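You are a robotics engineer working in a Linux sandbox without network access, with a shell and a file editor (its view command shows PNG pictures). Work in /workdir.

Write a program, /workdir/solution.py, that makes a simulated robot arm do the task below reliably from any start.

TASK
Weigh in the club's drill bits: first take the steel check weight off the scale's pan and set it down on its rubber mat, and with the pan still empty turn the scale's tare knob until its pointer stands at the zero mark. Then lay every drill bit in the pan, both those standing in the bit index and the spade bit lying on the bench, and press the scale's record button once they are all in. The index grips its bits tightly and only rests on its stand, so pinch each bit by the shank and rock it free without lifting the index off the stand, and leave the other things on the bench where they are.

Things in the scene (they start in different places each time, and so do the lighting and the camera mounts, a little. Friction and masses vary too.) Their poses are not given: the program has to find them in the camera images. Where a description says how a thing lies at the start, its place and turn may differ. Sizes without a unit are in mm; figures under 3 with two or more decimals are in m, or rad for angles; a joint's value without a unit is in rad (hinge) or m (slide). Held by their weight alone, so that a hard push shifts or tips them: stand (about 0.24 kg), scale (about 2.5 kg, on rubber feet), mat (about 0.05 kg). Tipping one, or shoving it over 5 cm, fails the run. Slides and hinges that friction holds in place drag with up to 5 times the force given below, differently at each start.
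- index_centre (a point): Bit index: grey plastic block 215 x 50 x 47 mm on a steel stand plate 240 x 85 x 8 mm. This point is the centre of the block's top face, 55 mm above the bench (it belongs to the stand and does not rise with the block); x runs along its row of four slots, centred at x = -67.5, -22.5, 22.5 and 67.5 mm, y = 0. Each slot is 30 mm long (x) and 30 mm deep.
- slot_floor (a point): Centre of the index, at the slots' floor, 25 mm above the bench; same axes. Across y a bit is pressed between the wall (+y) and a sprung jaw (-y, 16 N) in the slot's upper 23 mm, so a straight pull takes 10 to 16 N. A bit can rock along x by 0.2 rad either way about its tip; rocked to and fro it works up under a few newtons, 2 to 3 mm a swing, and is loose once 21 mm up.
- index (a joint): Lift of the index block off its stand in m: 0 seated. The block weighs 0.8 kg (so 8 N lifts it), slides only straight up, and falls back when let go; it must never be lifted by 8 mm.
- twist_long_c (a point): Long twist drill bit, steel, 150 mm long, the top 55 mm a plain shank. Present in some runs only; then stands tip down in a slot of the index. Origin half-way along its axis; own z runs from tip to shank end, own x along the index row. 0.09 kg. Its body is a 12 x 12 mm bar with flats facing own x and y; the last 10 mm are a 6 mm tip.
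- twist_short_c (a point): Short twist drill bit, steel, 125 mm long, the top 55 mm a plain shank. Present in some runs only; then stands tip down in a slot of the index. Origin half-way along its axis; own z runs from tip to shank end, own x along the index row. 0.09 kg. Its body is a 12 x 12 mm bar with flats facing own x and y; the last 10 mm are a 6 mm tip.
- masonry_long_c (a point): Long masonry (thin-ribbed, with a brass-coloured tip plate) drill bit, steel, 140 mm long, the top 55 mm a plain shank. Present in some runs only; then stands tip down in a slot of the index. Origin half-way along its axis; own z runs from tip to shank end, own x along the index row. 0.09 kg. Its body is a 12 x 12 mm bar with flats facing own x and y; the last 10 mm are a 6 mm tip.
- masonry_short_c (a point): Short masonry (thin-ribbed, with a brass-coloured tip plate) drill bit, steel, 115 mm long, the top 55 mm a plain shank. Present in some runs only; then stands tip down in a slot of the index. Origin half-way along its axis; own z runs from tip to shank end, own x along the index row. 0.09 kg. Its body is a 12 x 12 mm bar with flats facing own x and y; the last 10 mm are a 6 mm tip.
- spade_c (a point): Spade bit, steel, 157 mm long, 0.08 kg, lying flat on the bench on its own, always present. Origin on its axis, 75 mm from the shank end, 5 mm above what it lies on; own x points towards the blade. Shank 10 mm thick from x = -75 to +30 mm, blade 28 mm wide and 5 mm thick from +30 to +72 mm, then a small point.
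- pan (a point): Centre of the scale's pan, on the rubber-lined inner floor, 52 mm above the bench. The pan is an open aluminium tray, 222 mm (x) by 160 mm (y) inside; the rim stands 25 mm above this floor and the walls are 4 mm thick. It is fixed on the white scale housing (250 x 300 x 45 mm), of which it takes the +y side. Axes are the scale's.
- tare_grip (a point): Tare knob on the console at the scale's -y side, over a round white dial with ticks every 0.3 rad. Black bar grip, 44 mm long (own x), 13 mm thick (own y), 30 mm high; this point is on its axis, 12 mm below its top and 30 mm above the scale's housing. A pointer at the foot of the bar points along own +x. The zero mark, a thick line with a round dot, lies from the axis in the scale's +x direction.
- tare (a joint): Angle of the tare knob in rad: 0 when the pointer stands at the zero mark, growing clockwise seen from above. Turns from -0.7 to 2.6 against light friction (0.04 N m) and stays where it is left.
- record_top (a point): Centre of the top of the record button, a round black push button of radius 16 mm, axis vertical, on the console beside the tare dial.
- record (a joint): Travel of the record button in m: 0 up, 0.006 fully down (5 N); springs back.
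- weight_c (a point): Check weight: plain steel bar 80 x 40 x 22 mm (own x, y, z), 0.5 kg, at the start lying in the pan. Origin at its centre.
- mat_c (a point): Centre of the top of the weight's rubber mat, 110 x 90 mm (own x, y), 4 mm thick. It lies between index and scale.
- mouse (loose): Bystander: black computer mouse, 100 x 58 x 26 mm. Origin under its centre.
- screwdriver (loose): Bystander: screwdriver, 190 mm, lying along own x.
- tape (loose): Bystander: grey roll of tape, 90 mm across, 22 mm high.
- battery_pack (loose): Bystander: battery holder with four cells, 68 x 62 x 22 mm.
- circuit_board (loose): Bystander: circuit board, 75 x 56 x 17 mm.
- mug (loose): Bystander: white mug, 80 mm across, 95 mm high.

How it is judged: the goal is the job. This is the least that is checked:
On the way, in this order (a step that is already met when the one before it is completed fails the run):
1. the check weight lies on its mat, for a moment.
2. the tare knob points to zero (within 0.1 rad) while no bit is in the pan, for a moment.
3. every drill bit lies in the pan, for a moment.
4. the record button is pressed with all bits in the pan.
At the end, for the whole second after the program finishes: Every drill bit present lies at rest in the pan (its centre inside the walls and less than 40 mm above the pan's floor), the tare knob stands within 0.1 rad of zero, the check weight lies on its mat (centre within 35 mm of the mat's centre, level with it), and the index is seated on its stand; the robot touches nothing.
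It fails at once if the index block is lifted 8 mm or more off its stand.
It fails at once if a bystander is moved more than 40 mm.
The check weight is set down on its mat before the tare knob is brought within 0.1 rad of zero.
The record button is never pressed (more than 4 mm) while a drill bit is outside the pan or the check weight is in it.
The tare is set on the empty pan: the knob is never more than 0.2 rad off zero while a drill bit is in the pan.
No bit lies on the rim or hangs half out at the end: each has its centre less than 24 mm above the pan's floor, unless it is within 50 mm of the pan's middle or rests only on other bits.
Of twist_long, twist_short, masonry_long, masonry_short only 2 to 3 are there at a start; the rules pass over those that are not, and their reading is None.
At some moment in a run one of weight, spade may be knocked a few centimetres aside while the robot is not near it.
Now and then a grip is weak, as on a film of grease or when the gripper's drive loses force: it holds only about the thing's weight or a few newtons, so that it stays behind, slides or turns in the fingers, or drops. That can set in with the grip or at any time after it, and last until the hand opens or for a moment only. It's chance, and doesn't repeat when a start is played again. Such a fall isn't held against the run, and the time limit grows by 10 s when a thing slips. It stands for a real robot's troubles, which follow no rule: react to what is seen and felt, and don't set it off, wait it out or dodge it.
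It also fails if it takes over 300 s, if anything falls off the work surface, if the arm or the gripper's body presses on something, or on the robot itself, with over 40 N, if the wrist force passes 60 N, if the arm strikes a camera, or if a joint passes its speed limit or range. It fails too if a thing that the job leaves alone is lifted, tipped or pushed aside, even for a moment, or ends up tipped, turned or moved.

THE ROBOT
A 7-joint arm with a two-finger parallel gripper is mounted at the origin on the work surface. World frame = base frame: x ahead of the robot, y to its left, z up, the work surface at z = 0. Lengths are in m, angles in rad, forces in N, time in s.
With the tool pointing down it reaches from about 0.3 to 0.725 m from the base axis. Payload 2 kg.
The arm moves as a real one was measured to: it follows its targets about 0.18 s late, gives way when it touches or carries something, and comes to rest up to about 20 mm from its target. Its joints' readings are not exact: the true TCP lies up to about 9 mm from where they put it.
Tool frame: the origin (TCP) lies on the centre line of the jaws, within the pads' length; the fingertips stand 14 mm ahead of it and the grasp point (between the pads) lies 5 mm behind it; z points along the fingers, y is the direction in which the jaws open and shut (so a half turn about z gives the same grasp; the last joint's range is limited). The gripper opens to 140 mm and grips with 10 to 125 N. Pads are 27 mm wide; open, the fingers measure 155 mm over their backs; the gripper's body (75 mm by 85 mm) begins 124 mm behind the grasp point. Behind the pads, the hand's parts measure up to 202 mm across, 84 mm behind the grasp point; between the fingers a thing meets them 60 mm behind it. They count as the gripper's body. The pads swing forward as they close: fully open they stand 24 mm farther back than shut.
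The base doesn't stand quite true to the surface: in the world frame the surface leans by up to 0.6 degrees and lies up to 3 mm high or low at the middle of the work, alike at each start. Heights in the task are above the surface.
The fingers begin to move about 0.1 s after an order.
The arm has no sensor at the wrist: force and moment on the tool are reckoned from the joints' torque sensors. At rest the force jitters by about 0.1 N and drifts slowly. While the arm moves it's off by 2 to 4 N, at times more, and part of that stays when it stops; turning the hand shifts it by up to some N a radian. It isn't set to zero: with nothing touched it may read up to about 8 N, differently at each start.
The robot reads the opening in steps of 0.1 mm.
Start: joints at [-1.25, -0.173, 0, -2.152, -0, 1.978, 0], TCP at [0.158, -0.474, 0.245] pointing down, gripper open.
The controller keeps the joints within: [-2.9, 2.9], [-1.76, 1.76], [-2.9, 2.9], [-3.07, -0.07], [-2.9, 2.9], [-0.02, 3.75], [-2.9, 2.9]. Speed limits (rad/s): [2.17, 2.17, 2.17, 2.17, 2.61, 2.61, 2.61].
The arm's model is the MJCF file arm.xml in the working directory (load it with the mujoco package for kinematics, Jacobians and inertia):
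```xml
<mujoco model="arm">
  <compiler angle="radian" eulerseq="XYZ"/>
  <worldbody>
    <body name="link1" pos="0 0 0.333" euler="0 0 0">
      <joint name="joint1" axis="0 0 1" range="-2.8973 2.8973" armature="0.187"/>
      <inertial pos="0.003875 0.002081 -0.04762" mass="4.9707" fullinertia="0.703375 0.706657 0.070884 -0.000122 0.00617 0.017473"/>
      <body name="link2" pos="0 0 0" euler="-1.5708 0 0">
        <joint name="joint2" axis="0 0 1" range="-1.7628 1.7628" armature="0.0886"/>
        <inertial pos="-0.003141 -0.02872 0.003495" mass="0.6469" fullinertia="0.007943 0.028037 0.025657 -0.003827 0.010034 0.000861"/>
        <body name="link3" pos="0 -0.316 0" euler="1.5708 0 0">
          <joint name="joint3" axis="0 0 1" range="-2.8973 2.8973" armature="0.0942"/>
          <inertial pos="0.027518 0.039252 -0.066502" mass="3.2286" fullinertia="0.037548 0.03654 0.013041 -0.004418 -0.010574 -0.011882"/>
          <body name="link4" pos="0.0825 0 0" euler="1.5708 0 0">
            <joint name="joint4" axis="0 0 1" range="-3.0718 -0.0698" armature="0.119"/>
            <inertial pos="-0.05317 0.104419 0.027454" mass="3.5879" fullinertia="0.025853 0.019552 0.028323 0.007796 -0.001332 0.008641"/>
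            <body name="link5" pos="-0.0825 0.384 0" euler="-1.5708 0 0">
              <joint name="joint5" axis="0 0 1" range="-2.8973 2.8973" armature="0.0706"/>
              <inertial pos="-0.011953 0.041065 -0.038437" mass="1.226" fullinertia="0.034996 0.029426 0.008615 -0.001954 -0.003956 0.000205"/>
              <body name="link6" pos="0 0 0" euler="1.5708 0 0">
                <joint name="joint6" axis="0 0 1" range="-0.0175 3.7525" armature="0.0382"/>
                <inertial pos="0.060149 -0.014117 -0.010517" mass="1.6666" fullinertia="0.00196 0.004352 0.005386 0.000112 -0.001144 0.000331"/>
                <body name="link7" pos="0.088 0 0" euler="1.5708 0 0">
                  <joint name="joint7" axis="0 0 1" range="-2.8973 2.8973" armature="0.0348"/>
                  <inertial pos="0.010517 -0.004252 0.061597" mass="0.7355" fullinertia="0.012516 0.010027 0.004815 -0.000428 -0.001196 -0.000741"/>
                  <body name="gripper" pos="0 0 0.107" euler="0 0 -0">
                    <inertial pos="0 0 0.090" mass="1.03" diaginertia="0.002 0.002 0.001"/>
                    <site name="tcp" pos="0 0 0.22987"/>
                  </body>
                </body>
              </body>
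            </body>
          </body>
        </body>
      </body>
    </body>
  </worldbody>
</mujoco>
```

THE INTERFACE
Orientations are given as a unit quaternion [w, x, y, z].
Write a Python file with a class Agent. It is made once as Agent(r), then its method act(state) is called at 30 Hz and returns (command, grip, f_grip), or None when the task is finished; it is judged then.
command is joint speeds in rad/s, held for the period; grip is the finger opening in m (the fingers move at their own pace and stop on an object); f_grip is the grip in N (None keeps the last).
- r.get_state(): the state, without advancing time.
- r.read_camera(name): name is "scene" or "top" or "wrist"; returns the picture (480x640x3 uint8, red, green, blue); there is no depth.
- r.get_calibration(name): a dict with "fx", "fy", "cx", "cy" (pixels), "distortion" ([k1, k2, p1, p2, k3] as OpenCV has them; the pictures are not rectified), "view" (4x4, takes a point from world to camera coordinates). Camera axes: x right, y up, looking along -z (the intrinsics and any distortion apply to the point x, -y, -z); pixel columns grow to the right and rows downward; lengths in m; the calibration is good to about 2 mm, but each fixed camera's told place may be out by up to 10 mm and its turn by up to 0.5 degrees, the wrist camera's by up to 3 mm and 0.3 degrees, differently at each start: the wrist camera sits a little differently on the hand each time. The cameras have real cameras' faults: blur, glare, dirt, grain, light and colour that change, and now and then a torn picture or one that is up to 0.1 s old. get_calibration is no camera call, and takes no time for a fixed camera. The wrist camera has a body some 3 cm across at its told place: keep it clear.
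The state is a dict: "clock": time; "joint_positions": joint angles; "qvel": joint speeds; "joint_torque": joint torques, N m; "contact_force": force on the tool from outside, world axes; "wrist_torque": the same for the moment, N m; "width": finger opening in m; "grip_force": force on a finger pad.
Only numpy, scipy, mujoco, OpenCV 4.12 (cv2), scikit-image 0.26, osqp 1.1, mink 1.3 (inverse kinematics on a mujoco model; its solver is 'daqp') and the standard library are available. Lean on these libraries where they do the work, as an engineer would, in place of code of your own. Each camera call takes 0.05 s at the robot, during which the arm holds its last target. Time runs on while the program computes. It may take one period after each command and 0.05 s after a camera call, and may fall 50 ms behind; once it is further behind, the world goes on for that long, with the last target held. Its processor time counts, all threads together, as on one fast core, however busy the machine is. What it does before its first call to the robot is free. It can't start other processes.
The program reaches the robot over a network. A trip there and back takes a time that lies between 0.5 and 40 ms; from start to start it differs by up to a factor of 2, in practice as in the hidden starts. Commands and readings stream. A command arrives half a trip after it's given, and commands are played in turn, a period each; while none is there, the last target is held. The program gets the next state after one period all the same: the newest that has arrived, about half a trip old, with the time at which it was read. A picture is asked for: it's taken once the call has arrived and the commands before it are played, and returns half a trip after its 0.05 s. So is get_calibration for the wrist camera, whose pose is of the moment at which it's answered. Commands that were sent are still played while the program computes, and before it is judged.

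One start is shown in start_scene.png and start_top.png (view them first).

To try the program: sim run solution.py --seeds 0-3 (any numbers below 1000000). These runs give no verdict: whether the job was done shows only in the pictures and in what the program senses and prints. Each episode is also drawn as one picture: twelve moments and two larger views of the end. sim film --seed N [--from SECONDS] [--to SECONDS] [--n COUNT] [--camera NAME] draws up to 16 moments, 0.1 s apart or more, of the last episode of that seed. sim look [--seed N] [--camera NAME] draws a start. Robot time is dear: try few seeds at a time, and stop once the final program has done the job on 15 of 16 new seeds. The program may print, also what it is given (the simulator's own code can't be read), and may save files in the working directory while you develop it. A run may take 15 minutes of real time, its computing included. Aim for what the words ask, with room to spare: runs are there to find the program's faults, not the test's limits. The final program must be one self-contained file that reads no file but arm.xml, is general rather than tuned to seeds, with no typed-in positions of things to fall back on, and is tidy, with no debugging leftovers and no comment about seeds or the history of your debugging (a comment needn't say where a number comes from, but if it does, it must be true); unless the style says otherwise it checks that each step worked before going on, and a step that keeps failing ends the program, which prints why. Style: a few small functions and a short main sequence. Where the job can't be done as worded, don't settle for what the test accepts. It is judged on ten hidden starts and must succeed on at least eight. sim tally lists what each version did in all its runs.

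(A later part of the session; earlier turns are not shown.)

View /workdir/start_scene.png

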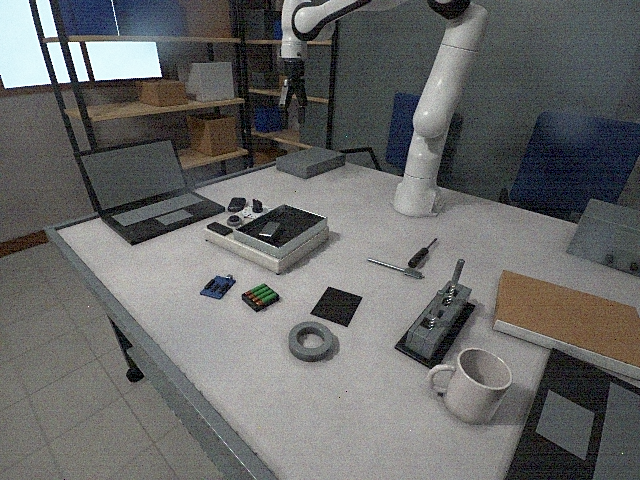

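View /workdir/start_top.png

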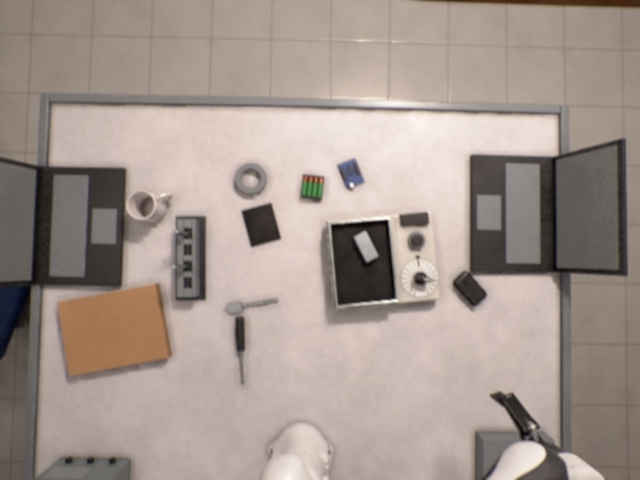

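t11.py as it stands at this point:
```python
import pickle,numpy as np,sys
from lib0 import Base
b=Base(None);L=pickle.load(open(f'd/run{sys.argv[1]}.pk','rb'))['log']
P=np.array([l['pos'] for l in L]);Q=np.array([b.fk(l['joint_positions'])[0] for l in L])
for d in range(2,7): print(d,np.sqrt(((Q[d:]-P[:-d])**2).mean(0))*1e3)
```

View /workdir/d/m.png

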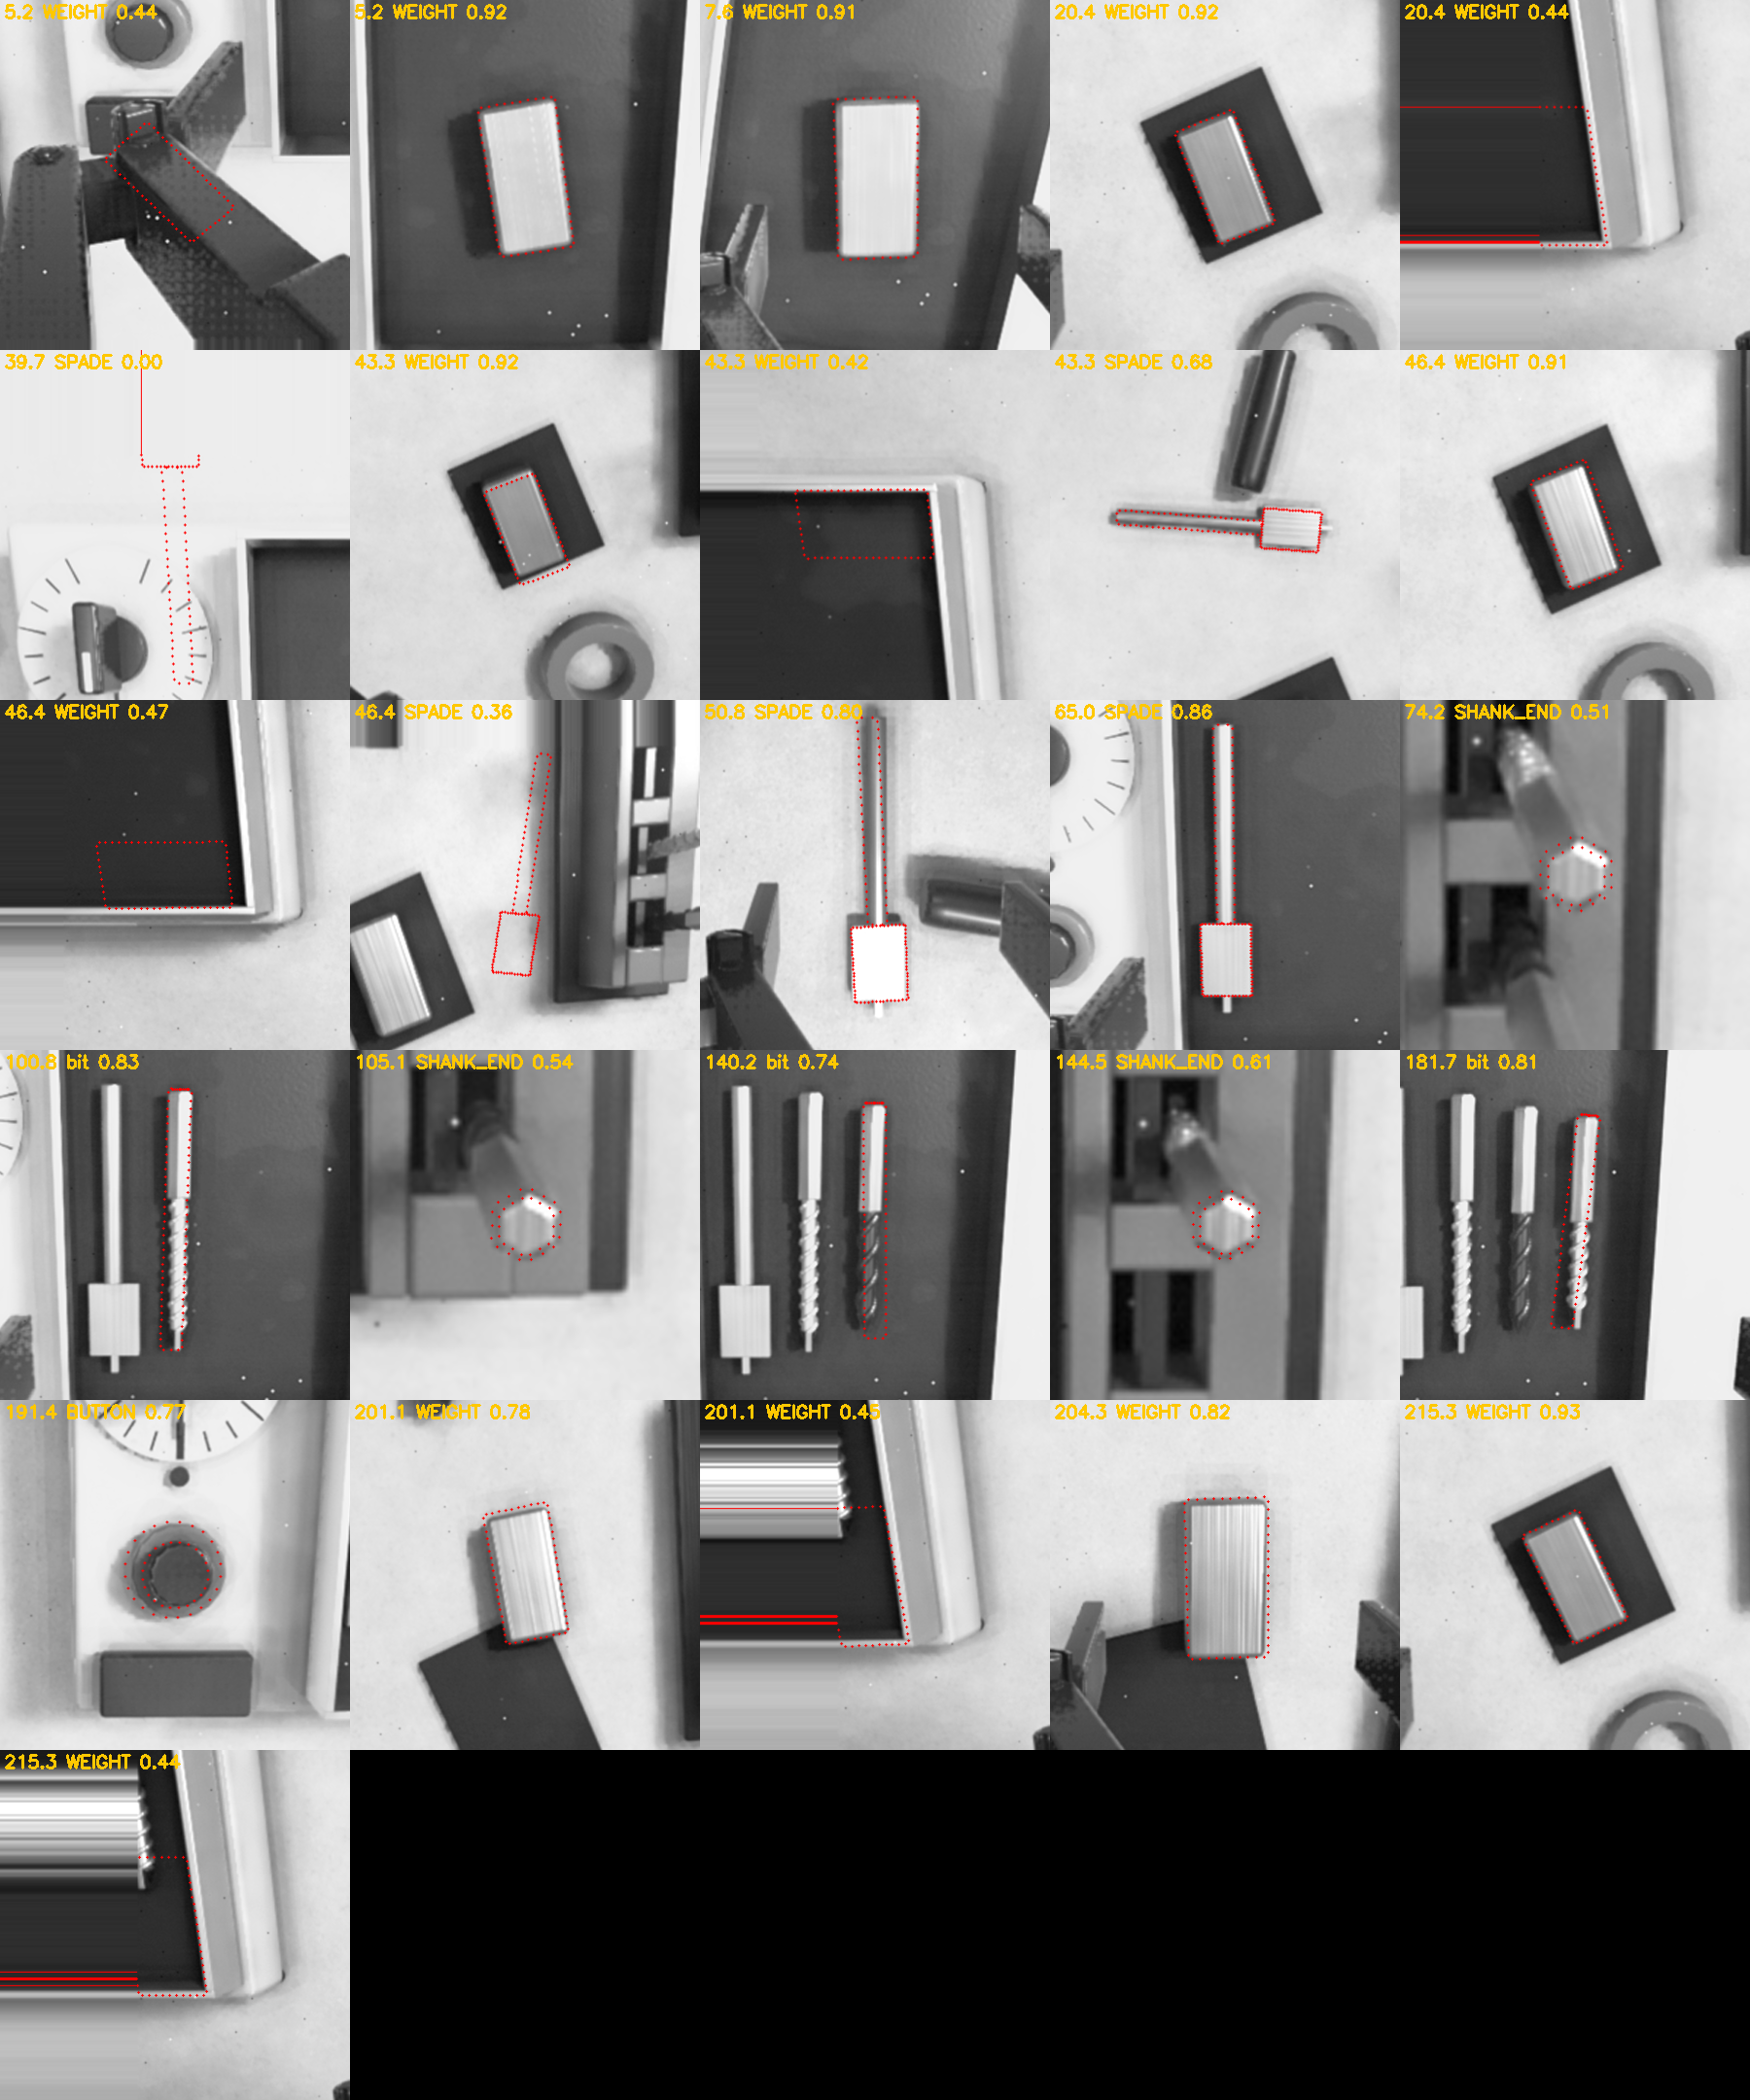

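```bash
cd /workdir; sed -i 's/^LAG = 4/LAG = 3/' solution.py; python t11.py 0; python pl.py 0 76.6-100 108-139 148-181 8-19
```

View /workdir/d/m.png

```text
2 [3.21049305 6.00541731 3.29854148]
3 [1.96392545 3.1341433  2.30613132]
4 [1.47684563 1.52723438 1.94662659]
5 [2.30235424 3.68989453 2.51252001]
6 [3.63085768 6.60501774 3.58210968]
```

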